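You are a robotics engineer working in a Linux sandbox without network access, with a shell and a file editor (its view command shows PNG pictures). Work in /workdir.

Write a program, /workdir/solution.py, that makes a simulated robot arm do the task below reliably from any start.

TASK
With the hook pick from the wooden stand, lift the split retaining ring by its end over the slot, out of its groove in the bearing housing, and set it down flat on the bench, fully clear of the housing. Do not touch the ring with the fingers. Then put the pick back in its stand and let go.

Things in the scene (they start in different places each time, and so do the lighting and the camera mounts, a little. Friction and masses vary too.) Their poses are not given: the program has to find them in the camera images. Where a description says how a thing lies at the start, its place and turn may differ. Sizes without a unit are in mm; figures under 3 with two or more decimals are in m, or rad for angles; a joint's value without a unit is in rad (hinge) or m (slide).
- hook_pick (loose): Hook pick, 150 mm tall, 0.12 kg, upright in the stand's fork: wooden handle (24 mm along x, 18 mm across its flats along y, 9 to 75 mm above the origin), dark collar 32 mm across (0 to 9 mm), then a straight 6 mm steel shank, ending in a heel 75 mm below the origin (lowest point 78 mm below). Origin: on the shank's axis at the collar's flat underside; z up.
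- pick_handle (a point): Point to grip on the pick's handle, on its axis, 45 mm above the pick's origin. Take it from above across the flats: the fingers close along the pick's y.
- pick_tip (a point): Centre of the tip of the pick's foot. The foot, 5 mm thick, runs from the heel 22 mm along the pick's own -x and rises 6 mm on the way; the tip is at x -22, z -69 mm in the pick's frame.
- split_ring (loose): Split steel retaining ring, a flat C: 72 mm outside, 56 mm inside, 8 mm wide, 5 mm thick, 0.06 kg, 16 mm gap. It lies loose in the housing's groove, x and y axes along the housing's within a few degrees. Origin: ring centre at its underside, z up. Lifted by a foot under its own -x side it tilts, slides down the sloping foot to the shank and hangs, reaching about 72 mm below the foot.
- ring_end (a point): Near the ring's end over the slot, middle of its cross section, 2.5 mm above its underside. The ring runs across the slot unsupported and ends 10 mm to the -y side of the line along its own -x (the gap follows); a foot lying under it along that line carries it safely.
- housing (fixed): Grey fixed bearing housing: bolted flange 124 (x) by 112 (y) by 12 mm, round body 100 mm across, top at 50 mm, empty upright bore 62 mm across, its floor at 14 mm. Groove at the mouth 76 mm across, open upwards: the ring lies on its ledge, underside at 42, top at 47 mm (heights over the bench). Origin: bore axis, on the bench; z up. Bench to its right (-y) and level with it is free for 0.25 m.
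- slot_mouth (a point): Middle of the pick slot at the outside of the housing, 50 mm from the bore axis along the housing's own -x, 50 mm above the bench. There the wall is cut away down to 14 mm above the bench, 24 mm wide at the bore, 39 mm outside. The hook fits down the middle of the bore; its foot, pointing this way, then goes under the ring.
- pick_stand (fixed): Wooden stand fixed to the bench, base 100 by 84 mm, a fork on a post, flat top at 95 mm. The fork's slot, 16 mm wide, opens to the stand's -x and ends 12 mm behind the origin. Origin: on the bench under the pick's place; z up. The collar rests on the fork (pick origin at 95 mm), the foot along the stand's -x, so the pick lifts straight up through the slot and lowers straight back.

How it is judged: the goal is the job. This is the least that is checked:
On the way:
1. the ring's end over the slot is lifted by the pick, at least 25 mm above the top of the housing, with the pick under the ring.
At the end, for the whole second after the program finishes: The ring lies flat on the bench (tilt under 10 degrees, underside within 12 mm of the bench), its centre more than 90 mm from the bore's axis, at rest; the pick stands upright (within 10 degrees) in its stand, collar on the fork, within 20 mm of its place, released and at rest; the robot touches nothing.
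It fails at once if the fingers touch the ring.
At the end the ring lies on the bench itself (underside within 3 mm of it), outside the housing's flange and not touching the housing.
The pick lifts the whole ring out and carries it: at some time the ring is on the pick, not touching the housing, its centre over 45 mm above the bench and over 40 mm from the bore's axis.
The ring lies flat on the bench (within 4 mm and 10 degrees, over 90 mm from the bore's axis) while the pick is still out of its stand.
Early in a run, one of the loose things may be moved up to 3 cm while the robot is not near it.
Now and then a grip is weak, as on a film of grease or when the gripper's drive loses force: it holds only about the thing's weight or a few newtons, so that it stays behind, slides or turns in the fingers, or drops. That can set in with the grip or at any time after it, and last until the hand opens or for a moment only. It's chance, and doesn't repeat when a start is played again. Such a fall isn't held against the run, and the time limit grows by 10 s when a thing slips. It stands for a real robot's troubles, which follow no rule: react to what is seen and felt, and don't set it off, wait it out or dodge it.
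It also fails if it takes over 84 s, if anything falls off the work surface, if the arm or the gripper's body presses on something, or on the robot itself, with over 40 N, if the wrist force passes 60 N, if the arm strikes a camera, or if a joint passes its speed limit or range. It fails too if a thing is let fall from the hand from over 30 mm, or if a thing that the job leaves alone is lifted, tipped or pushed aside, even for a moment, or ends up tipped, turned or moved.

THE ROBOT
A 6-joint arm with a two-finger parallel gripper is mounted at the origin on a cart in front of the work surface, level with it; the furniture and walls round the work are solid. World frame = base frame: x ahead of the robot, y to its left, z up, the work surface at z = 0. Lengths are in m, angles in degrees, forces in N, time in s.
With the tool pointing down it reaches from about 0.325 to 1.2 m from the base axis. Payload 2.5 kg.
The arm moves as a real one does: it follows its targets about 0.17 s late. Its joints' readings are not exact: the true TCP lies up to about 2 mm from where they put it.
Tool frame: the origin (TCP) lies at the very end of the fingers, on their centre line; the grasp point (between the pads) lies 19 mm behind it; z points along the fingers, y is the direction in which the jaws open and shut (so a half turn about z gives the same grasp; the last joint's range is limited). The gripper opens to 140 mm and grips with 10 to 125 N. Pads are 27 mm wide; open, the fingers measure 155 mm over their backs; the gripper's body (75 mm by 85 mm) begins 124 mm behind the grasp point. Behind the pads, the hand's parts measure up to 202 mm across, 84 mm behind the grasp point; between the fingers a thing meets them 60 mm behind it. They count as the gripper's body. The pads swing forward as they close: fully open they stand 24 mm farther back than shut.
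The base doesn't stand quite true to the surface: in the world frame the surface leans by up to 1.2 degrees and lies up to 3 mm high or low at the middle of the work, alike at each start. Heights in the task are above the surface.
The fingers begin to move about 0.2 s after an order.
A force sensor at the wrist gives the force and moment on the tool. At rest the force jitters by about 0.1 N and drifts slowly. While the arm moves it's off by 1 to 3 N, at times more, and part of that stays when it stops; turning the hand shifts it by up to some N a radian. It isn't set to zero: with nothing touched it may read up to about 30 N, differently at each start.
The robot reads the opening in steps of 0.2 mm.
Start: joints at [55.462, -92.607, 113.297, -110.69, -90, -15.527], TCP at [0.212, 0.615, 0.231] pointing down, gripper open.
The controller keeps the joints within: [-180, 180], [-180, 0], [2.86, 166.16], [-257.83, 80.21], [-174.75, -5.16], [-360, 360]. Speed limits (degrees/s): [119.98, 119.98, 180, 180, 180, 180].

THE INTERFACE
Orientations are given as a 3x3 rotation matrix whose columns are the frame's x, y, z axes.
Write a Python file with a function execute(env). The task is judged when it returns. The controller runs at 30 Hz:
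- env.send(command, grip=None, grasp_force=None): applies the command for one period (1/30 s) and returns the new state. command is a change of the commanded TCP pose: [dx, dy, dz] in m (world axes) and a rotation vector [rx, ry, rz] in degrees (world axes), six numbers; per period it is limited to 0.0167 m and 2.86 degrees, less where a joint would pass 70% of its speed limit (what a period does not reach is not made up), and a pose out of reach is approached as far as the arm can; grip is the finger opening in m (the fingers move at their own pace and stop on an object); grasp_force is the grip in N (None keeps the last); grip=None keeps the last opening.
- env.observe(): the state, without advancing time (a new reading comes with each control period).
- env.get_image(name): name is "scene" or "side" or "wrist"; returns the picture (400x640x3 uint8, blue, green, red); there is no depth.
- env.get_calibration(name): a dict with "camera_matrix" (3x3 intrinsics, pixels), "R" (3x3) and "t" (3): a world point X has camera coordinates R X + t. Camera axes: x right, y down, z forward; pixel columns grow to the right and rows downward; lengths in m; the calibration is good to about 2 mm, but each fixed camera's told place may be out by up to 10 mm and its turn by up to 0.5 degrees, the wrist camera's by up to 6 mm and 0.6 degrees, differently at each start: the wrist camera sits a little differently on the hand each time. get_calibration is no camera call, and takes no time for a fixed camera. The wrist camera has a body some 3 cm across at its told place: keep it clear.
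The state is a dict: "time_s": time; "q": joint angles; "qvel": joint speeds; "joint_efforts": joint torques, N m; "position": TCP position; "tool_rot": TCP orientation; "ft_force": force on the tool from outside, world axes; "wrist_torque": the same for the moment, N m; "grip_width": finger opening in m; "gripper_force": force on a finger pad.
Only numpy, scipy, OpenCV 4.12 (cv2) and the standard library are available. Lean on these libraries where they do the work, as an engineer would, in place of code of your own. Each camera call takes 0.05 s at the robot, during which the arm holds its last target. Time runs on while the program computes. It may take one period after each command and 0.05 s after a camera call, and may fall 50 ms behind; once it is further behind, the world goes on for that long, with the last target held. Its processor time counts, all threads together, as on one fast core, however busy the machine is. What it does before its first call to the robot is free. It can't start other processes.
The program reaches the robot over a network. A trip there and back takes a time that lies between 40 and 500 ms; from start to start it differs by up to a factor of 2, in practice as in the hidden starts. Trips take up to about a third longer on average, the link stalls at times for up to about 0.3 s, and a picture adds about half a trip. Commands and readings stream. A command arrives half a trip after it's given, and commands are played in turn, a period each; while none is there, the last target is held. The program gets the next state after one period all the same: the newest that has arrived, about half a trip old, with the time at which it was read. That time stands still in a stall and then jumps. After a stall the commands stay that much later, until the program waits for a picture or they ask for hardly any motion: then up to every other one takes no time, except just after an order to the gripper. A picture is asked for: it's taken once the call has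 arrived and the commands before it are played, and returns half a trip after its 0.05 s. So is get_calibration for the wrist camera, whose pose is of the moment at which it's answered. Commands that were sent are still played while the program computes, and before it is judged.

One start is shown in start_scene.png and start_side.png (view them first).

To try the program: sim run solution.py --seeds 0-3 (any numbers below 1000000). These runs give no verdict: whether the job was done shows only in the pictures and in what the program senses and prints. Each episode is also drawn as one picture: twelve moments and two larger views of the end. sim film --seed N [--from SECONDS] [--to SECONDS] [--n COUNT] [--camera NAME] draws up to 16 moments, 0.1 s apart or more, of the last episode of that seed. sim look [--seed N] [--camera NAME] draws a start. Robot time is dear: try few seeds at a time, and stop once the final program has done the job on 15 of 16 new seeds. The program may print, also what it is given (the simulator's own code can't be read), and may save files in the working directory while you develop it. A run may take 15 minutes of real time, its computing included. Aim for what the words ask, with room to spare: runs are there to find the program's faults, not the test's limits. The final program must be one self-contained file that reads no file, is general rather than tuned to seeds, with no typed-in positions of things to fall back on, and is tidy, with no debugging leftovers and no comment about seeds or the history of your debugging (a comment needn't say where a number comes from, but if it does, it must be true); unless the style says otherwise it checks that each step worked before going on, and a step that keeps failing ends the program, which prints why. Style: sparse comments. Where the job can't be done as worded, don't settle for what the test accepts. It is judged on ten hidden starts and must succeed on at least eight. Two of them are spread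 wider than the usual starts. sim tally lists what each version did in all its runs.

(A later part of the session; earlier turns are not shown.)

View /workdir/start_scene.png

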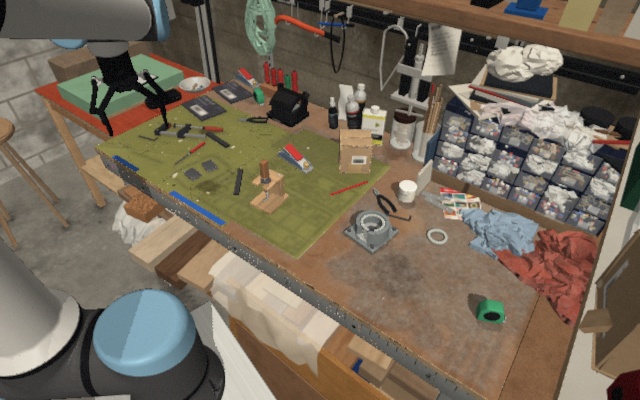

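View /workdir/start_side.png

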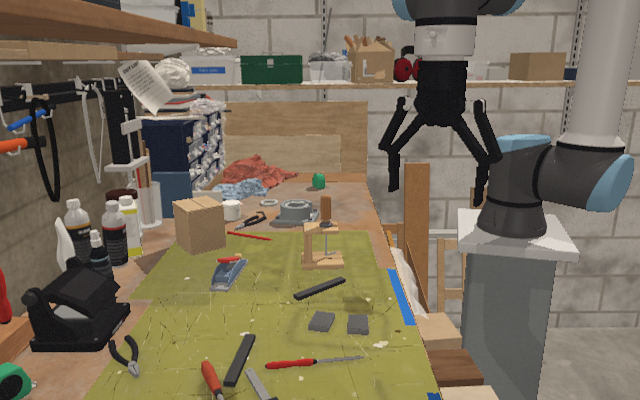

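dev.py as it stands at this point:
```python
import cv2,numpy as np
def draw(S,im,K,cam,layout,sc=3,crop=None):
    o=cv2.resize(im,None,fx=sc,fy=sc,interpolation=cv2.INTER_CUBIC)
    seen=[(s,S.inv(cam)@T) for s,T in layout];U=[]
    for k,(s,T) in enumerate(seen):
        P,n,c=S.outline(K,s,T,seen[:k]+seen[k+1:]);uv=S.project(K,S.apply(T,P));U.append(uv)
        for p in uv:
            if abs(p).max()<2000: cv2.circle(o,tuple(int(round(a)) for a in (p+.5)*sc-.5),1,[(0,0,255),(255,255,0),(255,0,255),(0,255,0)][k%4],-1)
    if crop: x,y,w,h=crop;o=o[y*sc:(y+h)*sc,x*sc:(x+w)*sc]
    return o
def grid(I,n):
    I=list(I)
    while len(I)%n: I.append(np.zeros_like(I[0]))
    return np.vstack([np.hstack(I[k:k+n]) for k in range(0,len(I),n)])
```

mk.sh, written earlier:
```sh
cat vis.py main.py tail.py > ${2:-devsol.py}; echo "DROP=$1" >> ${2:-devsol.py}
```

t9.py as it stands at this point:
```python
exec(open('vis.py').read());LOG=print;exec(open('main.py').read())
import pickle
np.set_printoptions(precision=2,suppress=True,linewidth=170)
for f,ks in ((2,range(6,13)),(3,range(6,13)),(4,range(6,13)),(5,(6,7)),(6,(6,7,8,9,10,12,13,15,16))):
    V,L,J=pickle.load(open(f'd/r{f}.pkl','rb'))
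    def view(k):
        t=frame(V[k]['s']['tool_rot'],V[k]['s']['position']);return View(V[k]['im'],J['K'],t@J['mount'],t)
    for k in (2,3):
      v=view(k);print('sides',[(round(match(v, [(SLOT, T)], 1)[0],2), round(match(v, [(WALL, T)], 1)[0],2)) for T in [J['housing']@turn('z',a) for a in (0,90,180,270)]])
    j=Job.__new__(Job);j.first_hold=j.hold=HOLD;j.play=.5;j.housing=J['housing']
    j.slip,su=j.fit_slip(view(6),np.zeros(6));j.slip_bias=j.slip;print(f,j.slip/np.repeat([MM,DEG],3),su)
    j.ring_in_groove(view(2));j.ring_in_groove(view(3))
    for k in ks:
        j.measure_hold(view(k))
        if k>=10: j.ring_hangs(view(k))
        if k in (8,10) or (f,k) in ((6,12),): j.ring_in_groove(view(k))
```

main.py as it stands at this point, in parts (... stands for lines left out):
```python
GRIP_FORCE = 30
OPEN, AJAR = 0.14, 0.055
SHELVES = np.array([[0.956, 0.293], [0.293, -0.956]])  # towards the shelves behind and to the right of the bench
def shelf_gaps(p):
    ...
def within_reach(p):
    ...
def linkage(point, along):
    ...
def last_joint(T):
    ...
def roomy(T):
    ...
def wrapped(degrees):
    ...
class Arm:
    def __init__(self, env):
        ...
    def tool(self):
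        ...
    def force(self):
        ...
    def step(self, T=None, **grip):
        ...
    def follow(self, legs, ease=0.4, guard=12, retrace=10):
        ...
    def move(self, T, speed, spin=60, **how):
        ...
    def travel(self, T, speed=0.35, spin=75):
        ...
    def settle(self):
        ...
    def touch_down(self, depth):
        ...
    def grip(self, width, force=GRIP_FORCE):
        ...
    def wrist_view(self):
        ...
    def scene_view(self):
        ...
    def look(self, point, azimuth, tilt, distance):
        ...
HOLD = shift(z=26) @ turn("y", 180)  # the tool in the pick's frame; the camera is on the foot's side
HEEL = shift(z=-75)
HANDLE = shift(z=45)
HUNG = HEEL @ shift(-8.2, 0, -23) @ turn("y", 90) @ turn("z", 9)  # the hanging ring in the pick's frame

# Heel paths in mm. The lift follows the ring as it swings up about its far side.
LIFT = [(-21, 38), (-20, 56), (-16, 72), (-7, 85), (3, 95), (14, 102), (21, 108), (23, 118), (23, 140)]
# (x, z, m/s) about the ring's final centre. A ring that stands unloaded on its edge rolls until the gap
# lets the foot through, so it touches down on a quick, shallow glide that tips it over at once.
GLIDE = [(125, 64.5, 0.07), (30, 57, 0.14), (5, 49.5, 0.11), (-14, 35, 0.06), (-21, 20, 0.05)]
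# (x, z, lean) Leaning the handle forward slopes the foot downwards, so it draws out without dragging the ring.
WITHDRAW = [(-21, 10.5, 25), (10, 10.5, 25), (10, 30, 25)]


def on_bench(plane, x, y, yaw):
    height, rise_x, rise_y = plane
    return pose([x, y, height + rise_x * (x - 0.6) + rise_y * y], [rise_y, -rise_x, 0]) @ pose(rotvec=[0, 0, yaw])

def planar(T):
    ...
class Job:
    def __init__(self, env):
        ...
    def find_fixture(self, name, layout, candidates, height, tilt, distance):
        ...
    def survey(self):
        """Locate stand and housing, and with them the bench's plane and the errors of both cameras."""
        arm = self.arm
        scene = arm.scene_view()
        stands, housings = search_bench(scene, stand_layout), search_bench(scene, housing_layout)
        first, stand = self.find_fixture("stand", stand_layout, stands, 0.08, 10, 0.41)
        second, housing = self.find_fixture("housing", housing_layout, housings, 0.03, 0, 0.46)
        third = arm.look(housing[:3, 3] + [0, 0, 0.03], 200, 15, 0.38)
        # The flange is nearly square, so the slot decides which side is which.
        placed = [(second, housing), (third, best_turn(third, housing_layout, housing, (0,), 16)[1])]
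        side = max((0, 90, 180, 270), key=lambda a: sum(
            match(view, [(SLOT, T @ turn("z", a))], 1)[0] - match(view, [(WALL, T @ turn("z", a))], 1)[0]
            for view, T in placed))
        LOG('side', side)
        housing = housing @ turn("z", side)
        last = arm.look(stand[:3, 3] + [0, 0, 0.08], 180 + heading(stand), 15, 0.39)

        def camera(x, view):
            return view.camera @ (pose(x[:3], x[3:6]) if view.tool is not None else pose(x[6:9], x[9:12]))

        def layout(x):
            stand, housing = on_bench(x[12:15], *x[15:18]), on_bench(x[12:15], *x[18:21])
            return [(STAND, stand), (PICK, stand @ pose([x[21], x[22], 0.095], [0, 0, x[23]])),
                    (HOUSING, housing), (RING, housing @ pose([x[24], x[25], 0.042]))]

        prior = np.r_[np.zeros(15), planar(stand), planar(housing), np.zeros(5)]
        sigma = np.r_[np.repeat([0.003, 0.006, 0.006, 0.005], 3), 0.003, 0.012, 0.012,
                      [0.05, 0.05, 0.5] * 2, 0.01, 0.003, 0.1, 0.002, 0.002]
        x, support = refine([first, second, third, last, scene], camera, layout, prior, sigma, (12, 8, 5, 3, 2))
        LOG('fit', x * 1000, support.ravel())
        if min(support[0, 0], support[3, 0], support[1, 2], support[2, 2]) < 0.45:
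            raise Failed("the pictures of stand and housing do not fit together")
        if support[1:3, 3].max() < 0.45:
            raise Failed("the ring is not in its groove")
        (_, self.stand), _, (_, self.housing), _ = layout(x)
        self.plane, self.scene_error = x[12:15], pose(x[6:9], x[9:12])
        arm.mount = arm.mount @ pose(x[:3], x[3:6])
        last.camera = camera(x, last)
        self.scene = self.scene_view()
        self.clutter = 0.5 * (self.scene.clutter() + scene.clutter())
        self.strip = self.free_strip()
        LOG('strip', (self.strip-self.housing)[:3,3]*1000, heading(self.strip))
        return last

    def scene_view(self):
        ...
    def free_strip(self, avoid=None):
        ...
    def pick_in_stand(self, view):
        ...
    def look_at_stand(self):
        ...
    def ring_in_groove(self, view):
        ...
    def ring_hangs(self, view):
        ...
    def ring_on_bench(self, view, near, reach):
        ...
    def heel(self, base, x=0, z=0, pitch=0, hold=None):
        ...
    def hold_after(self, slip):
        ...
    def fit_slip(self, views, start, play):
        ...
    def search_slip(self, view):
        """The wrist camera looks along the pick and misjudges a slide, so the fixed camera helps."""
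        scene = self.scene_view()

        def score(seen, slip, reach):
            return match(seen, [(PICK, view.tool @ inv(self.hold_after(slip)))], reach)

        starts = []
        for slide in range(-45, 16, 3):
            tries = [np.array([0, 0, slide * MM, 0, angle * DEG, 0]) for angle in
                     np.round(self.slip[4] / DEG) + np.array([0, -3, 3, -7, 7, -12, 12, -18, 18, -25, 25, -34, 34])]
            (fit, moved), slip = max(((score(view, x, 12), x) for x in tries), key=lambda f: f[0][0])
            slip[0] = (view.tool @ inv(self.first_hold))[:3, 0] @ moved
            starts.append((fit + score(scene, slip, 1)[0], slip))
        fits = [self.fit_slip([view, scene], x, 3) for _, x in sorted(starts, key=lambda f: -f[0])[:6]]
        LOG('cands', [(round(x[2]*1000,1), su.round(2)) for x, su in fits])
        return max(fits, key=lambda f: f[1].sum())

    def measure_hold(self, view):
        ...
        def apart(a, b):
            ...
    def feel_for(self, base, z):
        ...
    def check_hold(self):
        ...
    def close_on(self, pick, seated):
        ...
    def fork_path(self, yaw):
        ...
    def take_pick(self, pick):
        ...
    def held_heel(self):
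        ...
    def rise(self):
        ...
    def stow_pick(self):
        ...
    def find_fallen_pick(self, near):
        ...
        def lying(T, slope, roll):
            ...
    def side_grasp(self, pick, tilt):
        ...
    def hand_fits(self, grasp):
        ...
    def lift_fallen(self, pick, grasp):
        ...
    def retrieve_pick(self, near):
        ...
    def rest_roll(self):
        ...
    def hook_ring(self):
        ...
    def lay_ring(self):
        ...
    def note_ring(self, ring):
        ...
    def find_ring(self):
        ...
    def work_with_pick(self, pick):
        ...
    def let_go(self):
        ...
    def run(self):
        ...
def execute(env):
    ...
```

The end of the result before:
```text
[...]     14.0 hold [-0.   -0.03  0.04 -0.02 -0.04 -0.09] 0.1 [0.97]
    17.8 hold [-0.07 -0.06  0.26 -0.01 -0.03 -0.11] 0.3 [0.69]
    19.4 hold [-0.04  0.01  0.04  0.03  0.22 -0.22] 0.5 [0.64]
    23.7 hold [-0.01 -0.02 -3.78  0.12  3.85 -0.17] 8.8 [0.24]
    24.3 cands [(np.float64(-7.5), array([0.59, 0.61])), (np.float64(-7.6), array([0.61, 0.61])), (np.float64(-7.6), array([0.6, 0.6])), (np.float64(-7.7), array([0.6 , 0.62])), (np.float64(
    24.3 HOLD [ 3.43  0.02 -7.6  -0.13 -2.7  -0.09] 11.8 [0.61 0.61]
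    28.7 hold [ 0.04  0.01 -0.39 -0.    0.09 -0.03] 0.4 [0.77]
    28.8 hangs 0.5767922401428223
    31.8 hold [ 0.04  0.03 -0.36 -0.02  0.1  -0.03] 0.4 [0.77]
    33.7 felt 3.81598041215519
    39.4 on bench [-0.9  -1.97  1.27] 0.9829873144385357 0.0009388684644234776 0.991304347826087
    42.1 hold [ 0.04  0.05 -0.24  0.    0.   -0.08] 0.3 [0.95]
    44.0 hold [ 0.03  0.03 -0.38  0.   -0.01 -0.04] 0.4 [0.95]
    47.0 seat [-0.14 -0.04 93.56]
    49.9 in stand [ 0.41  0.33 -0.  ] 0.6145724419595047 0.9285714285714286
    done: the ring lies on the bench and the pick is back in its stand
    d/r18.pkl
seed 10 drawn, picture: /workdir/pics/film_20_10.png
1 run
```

```bash
cd /workdir; cat > t10.py <<'E'
exec(open('vis.py').read());LOG=print;exec(open('main.py').read())
import pickle
np.set_printoptions(precision=1,suppress=True,linewidth=170)
for f in (2,4,5,6,7,13,11,12,17,18):
    V,L,J=pickle.load(open(f'd/r{f}.pkl','rb'))
    def view(k):
        t=frame(V[k]['s']['tool_rot'],V[k]['s']['position']);return View(V[k]['im'],J['K'],t@J['told'],t)
    c=V[0]['c'];vs=[view(k) for k in (1,2,3,4)]+[View(V[0]['im'],c['camera_matrix'],inv(frame(c['R'],c['t'])))]
    def camera(x, view): return view.camera @ (pose(x[:3], x[3:6]) if view.tool is not None else pose(x[6:9], x[9:12]))
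    def layout(x):
        stand, housing = pose([0,0,x[26]])@on_bench(x[12:15], *x[15:18]), on_bench(x[12:15], *x[18:21])
        return [(STAND, stand), (PICK, stand @ pose([x[21], x[22], 0.095], [0, 0, x[23]])),(HOUSING, housing), (RING, housing @ pose([x[24], x[25], 0.042]))]
    prior = np.r_[np.zeros(15), planar(J['stand']), planar(J['housing']), np.zeros(6)]
    sigma = np.r_[np.repeat([0.003, 0.006, 0.006, 0.005], 3), 0.003, 0.012, 0.012,[0.05, 0.05, 0.5] * 2, 0.01, 0.003, 0.1, 0.002, 0.002,.004]
    x,su=refine(vs,camera,layout,prior,sigma,(12,8,5,3,2,2));l=layout(x)
    print(f,'cam',x[:6]*1000,'plane',x[12:15]*1000,'mat %.1f'%(x[26]*1000),'d stand',(l[0][1]-J['stand'])[:3,3]*1000,'d hous',(l[2][1]-J['housing'])[:3,3]*1000,'pick',x[21:23]*1000)
E
OMP_NUM_THREADS=1 python3 t10.py
```

```text
2 cam [ 3.  -2.6  0.5  1.2  0.4  4.5] plane [ 0.2 10.1 -8.2] mat 1.5 d stand [-0.2 -0.1  0.5] d hous [ 0.1 -0.1 -0.1] pick [0.9 1.3]
4 cam [-0.9 -5.3 -0.2 -2.5 -6.  -4.5] plane [ -1.1  10.6 -13.5] mat 2.3 d stand [ 0.1  0.1 -0.4] d hous [ 0.1  0.2 -1.2] pick [1.7 0.4]
5 cam [-0.9 -1.1  3.   0.   1.5  0.9] plane [ -0.1   9.2 -13.8] mat 1.9 d stand [-0.  -0.1  0.3] d hous [ 0.1  0.  -0.5] pick [1.3 0.3]
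6 cam [ 0.   2.3 -2.6  2.4 -2.9  6.9] plane [ -0.3   9.7 -13.7] mat 2.1 d stand [0.  0.  0.3] d hous [0.1 0.  1.6] pick [ 2.9 -2. ]
7 cam [-2.5  2.2  1.  -4.1 -1.5 -2.2] plane [-1.7 11.6 -9.6] mat 0.2 d stand [-0.   0.1  0.1] d hous [ 0.   0.  -0.2] pick [1.4 1.9]
13 cam [-2.2 -2.6  5.  -0.2 -0.6  5.4] plane [ -0.8  10.  -13.7] mat 2.3 d stand [-0.  -0.2  0.4] d hous [ 0.2  0.1 -0.4] pick [-0.5  1.8]
11 cam [ 2.1 -0.7  1.4  3.5 -6.5  5.7] plane [  0.4   8.4 -12.3] mat 1.7 d stand [-0.  -0.1  0.3] d hous [ 0.1  0.  -0.3] pick [ 0.5 -0.3]
12 cam [ 1.3 -2.9  0.8 -1.5 -4.9 -6.2] plane [ -0.3   9.6 -11. ] mat 1.6 d stand [-0.  -0.1  0.5] d hous [ 0.1 -0.  -0.1] pick [ 0.3 -1.5]
17 cam [-2.5 -2.7  2.2 -9.6 -5.2  0.8] plane [  0.    7.2 -11.4] mat 0.5 d stand [ 0.  -0.   0.1] d hous [ 0.   0.  -0.1] pick [-0.5  1.3]
18 cam [ 2.2 -3.4 -2.8 -1.4  3.2  4.6] plane [-0.9 12.2 -8.5] mat 1.7 d stand [-0.1 -0.2  0.7] d hous [ 0.1 -0.1 -0. ] pick [2.1 1.3]
```

```bash
cd /workdir; python3 - <<'E'
s=open('main.py').read()
s=s.replace("stand, housing = on_bench(x[12:15], *x[15:18]), on_bench(x[12:15], *x[18:21])","stand, housing = pose([0, 0, x[26]]) @ on_bench(x[12:15], *x[15:18]), on_bench(x[12:15], *x[18:21])")
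s=s.replace("planar(housing), np.zeros(5)]","planar(housing), np.zeros(6)]").replace("0.1, 0.002, 0.002]","0.1, 0.002, 0.002, 0.003]")
s=s.replace("WITHDRAW = [(-21, 10.5, 25), (10, 10.5, 25)","WITHDRAW = [(-21, 11, 25), (10, 11, 25)")
s=s.replace("LOG('fit', x * 1000, support.ravel())","LOG('fit', x[12:15] * 1000, x[26]*1000, x[15:21]*1000, support.max(0))").replace("        LOG('cands'","        #LOG('cands'")
open('main.py','w').write(s)
E
sh mk.sh "(21.6,.019,36)" a.py; sh mk.sh "(17.3,.019,45)" b.py; sh mk.sh "(14.9,.03,12)" c.py; sh mk.sh "(36.8,.03,12)" e.py
for p in "a 11" "b 12" "c 13" "e 14"; do set -- $p; sim run $1.py --seeds $2 | cut -c1-190 | grep -v -e " hold " -e " side " -e "stand 0" -e "housing 0"; done
```

```text
seed 11: ran (37.59 s, 3.65 s of it while the program computed)
  peaks (forces smoothed over 0.04 s; joint_speed as a share of its limit): {'wrist_N': 3.05, 'joint_speed': 0.46}
  printed:
    10.1 fit [ -1.14   9.43 -12.19] 2.3703066514456284 [479.27 458.14 -22.29 534.24  80.86 372.45] [1.   0.97 0.96 0.97]
    10.3 strip [  44.   -164.21    2.42] 0.0032922912191233945
    10.3 in stand [ 0.97 -1.88 -0.03] -0.4942159078943493 0.9183673469387755
    12.8 closed 0.017404 [ 0.   -0.04 -0.89 -0.12 -0.15  0.15] [1.]
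    23.2 s: the pick fell from the fingers
    25.2 on bench [-11.52 180.44  -0.12] 1.1224765863167143 29.99916982596626 0.5315241606339164
    25.5 fallen 0.4115004539489746 [0.59 0.1  0.01]
    28.7 fallen fit [0.58 0.1  0.06] [ 0.93  0.12 -0.35] [-0.94  0.03] [np.float64(0.36), np.float64(0.36), np.float64(0.32), np.float64(0.29), np.float64(0.37), np.float64(0.38)]
    30.4 on bench [ -2.1  155.02  -0.25] 1.1954650618116198 -179.98163341106425 0.3654900868733724
    30.7 fallen 0.3752898573875427 [0.93 0.03 0.02]
    32.5 on bench [ -2.08 176.85   0.35] 0.7302904533246289 -149.98283115150744 0.6349266501034008
    32.9 fallen 0.39455702900886536 [0.56 0.08 0.01]
    36.2 fallen fit [0.58 0.1  0.06] [ 0.94  0.18 -0.28] [0.07 0.96] [np.float64(0.22), np.float64(0.23), np.float64(0.29), np.float64(0.25), np.float64(0.18), np.float64(0.24)]
    stopped: the fallen pick was not found
    d/r19.pkl
seed 11 drawn, picture: /workdir/pics/film_21_11.png
1 run
seed 12: ran (20.79 s, 1.92 s of it while the program computed)
  peaks (forces smoothed over 0.04 s; joint_speed as a share of its limit): {'wrist_N': 2.16, 'joint_speed': 0.43}
  printed:
    9.6 fit [ 0.07 11.85 -9.91] 1.5564509441168901 [570.99 309.51  42.23 533.76  33.9  -30.49] [1.   0.98 0.94 0.96]
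    9.9 strip [  44.   -164.21    2.15] -29.99884252501944
    9.9 in stand [ 3.38 -0.94 -0.04] 3.2317002433382562 0.9090909090909091
    12.3 closed 0.017404 [-0.05 -0.15 -1.74  0.06  0.01 -0.07] [1.]
    19.5 HOLD [ -1.67   0.47 -16.22  -0.31  25.5    0.34] 53.5 [0.09 0.37]
    stopped: the pick cannot be made out in the fingers
    d/r20.pkl
seed 12 drawn, picture: /workdir/pics/film_22_12.png
1 run
seed 13: stopped at 33.36 s: the force at the wrist passed 60 N (33.36 s, 2.58 s of it while the program computed)
  peaks (forces smoothed over 0.04 s; joint_speed as a share of its limit): {'wrist_N': 66.93, 'joint_speed': 0.42}
  printed:
    9.5 fit [-0.54  8.39 -9.48] 1.032156646845329 [ 494.31  281.81  221.24  597.44   90.91 -170.88] [1.   0.98 0.92 0.94]
    9.8 strip [   0.   -170.      1.61] -44.99972189461694
    9.9 in stand [-0.19 -0.08  0.  ] -0.6872635278253324 0.9298896411857983
    12.5 closed 0.017404 [-0.15 -0.24 -1.2  -0.14  0.1   0.02] [1.]
    15.8 s: the pick fell from the fingers
    18.1 fallen 0.472517192363739 [0.56 0.18 0.02]
    21.5 fallen fit [0.55 0.18 0.03] [ 0.55 -0.73  0.41] [-0.15  0.9 ] [np.float64(0.88), np.float64(0.77), np.float64(0.78), np.float64(0.53), np.float64(0.81), np.float64(0.88)]
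    27.2 closed 0.022442 [-0.28  1.74  0.6   2.66  0.07  1.26] [0.86]
    d/r21.pkl
seed 13 drawn, picture: /workdir/pics/film_23_13.png
1 run
seed 14: ran (74.78 s, 2.57 s of it while the program computed)
  peaks (forces smoothed over 0.04 s; joint_speed as a share of its limit): {'wrist_N': 6.49, 'joint_speed': 0.58}
  printed:
    9.6 fit [  0.14  10.36 -12.25] 1.1657078331171562 [ 447.64  401.84 -304.51  577.36   60.08   21.48] [1.   0.97 0.94 0.71]
    9.8 strip [   0.   -170.      2.08] -44.99938574315826
    9.8 in stand [ 2.4   0.95 -0.02] -0.7673496340869401 0.9229124435270676
    12.3 closed 0.017404 [-0.12 -0.05  0.89 -0.01  0.01 -0.05] [0.87]
    27.4 hangs 0.5621957182884216
    35.4 on bench [ 0.79 -0.85  0.5 ] 1.232053190784172 0.0016696830702578648 0.9881232395645015
    37.6 s: the pick fell from the fingers
    39.9 fallen 0.43590790033340454 [0.51 0.27 0.01]
    43.1 fallen fit [0.51 0.27 0.01] [-0.36  0.93 -0.11] [-0.04 -0.99] [np.float64(0.9), np.float64(0.9), np.float64(0.81), np.float64(0.79), np.float64(0.64), np.float64(0.9)]
    48.5 closed 0.021068 [-0.18 -2.11 -0.81 -0.62 -0.88  0.3 ] [0.81]
    59.6 closed 0.02061 [-0.51 -1.02  0.49  0.39 -0.4   0.51] [0.81]
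    69.1 seat [ 0.02 -0.04 96.67]
    73.4 in stand [-1.42  1.48  0.03] 15.439005931888797 0.9289169311523438
    done: the ring lies on the bench and the pick is back in its stand
    d/r22.pkl
seed 14 drawn, picture: /workdir/pics/film_24_14.png
1 run
```

```bash
cd /workdir; python3 -c "
import cv2,numpy as np,pickle
from dev import *
I=[]
for f,ks in ((19,(9,10,11,12)),(20,(8,9,10)),(21,(8,9,10,11,12))):
  V,L,_=pickle.load(open(f'd/r{f}.pkl','rb'));print(len(V),[round(v['s']['time_s'],1) for v in V])
  I+=[V[k]['im'][:,80:560] for k in ks if k<len(V)]
cv2.imwrite('m.png',grid(I,4))
for s in L[::6]:
    if 27<s['time_s']: print(round(s['time_s'],1),s['position'].round(3),s['tool_rot'][:,2].round(2),s['q'].round(),s['ft_force'].round(),round(s['grip_width'],3))
"; sim film --seed 12 --from 17 --to 20.7 --n 12 --camera wrist
```

View /workdir/m.png

View /workdir/pics/film_23_13.png

```text
17 [0.2, 2.6, 5.1, 7.4, 9.6, 10.2, 12.8, 13.8, 18.2, 19.8, 25.1, 26.8, 28.1, 30.4, 32.5, 34.4, 35.7]
11 [0.2, 3.1, 5.0, 7.4, 9.2, 9.8, 12.3, 13.3, 17.3, 18.8, 18.9]
13 [0.2, 3.1, 4.9, 7.3, 9.0, 9.7, 12.5, 13.5, 17.8, 19.6, 20.9, 27.2, 29.2]
27.4 [0.575 0.154 0.031] [ 0.  0. -1.] [  -2.  -86.  131. -135.  -90. -129.] [-1. 17.  8.] 0.022
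27.6 [0.574 0.154 0.033] [-0. -0. -1.] [  -2.  -86.  131. -134.  -90. -129.] [-1. 16.  3.] 0.022
27.9 [0.574 0.154 0.052] [-0.  0. -1.] [  -2.  -88.  130. -132.  -90. -129.] [-0. 16.  4.] 0.022
28.0 [0.574 0.154 0.079] [-0.  0. -1.] [  -2.  -90.  128. -128.  -90. -129.] [-1. 18.  3.] 0.022
28.2 [0.575 0.154 0.109] [-0.  0. -1.] [  -2.  -92.  127. -125.  -90. -129.] [-2. 16.  4.] 0.022
28.4 [0.575 0.154 0.139] [-0.  0. -1.] [  -2.  -94.  125. -121.  -90. -129.] [-1. 16.  4.] 0.022
28.6 [0.575 0.154 0.166] [ 0.  0. -1.] [  -2.  -95.  123. -118.  -90. -129.] [-1. 17.  5.] 0.022
28.8 [0.575 0.154 0.179] [ 0.  0. -1.] [  -2.  -96.  122. -116.  -90. -129.] [-2. 17.  4.] 0.022
29.3 [0.574 0.154 0.181] [-0.  0. -1.] [  -2.  -96.  122. -116.  -90. -129.] [-1. 17.  4.] 0.022
29.5 [0.574 0.154 0.181] [-0.  0. -1.] [  -2.  -96.  122. -116.  -90. -129.] [-1. 16.  4.] 0.022
29.7 [0.575 0.151 0.18 ] [ 0.01 -0.   -1.  ] [  -2.  -96.  122. -116.  -90. -127.] [-1. 16.  5.] 0.022
29.9 [0.577 0.136 0.175] [ 0.03 -0.03 -1.  ] [  -3.  -97.  123. -119.  -92. -117.] [-2. 18.  5.] 0.022
30.1 [0.579 0.115 0.168] [ 0.06 -0.06 -1.  ] [  -4.  -97.  125. -122.  -93. -104.] [-2. 18.  3.] 0.022
30.3 [0.581 0.094 0.162] [ 0.09 -0.1  -0.99] [  -5.  -97.  127. -125.  -95.  -91.] [-2. 17.  4.] 0.022
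30.5 [0.584 0.074 0.155] [ 0.12 -0.13 -0.98] [  -6.  -98.  129. -128.  -97.  -77.] [-2. 18.  2.] 0.022
30.7 [0.586 0.053 0.149] [ 0.15 -0.17 -0.97] [  -7.  -98.  130. -132.  -99.  -64.] [-2. 17.  4.] 0.022
30.9 [0.589 0.032 0.142] [ 0.17 -0.21 -0.96] [  -7.  -98.  132. -136. -100.  -50.] [-1. 18.  3.] 0.022
31.1 [0.591 0.012 0.136] [ 0.2  -0.24 -0.95] [  -9.  -97.  134. -141. -102.  -37.] [-2. 18.  4.] 0.022
31.3 [ 0.594 -0.008  0.129] [ 0.23 -0.27 -0.93] [ -10.  -97.  136. -145. -103.  -24.] [-1. 19.  3.] 0.022
31.5 [ 0.596 -0.029  0.123] [ 0.26 -0.31 -0.92] [ -11.  -96.  137. -150. -105.  -11.] [-1. 19.  3.] 0.022
31.7 [ 0.598 -0.048  0.117] [ 0.28 -0.34 -0.9 ] [ -12.  -95.  139. -155. -106.    1.] [-1. 18.  4.] 0.022
31.9 [ 0.601 -0.069  0.11 ] [ 0.31 -0.37 -0.88] [ -13.  -94.  140. -160. -107.   15.] [-3. 18.  3.] 0.022
32.1 [ 0.602 -0.082  0.106] [ 0.32 -0.39 -0.86] [ -14.  -93.  141. -164. -107.   24.] [-0. 18.  3.] 0.022
32.3 [ 0.602 -0.086  0.105] [ 0.33 -0.39 -0.86] [ -14.  -92.  142. -165. -108.   26.] [-1. 19.  4.] 0.022
32.5 [ 0.603 -0.086  0.101] [ 0.33 -0.39 -0.86] [ -14.  -92.  142. -166. -108.   26.] [-0. 18.  5.] 0.022
32.7 [ 0.603 -0.086  0.08 ] [ 0.33 -0.39 -0.86] [ -14.  -90.  143. -169. -108.   26.] [-1. 19.  4.] 0.022
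32.9 [ 0.603 -0.086  0.052] [ 0.33 -0.39 -0.86] [ -14.  -86.  144. -174. -108.   26.] [-0. 18.  5.] 0.022
33.1 [ 0.603 -0.086  0.023] [ 0.33 -0.39 -0.86] [ -14.  -82.  145. -179. -108.   26.] [-1. 19.  3.] 0.022
33.3 [ 0.603 -0.086  0.008] [ 0.33 -0.4  -0.86] [ -14.  -80.  145. -181. -108.   26.] [-19.  30.  42.] 0.023
picture: /workdir/pics/part_8_12.png
```

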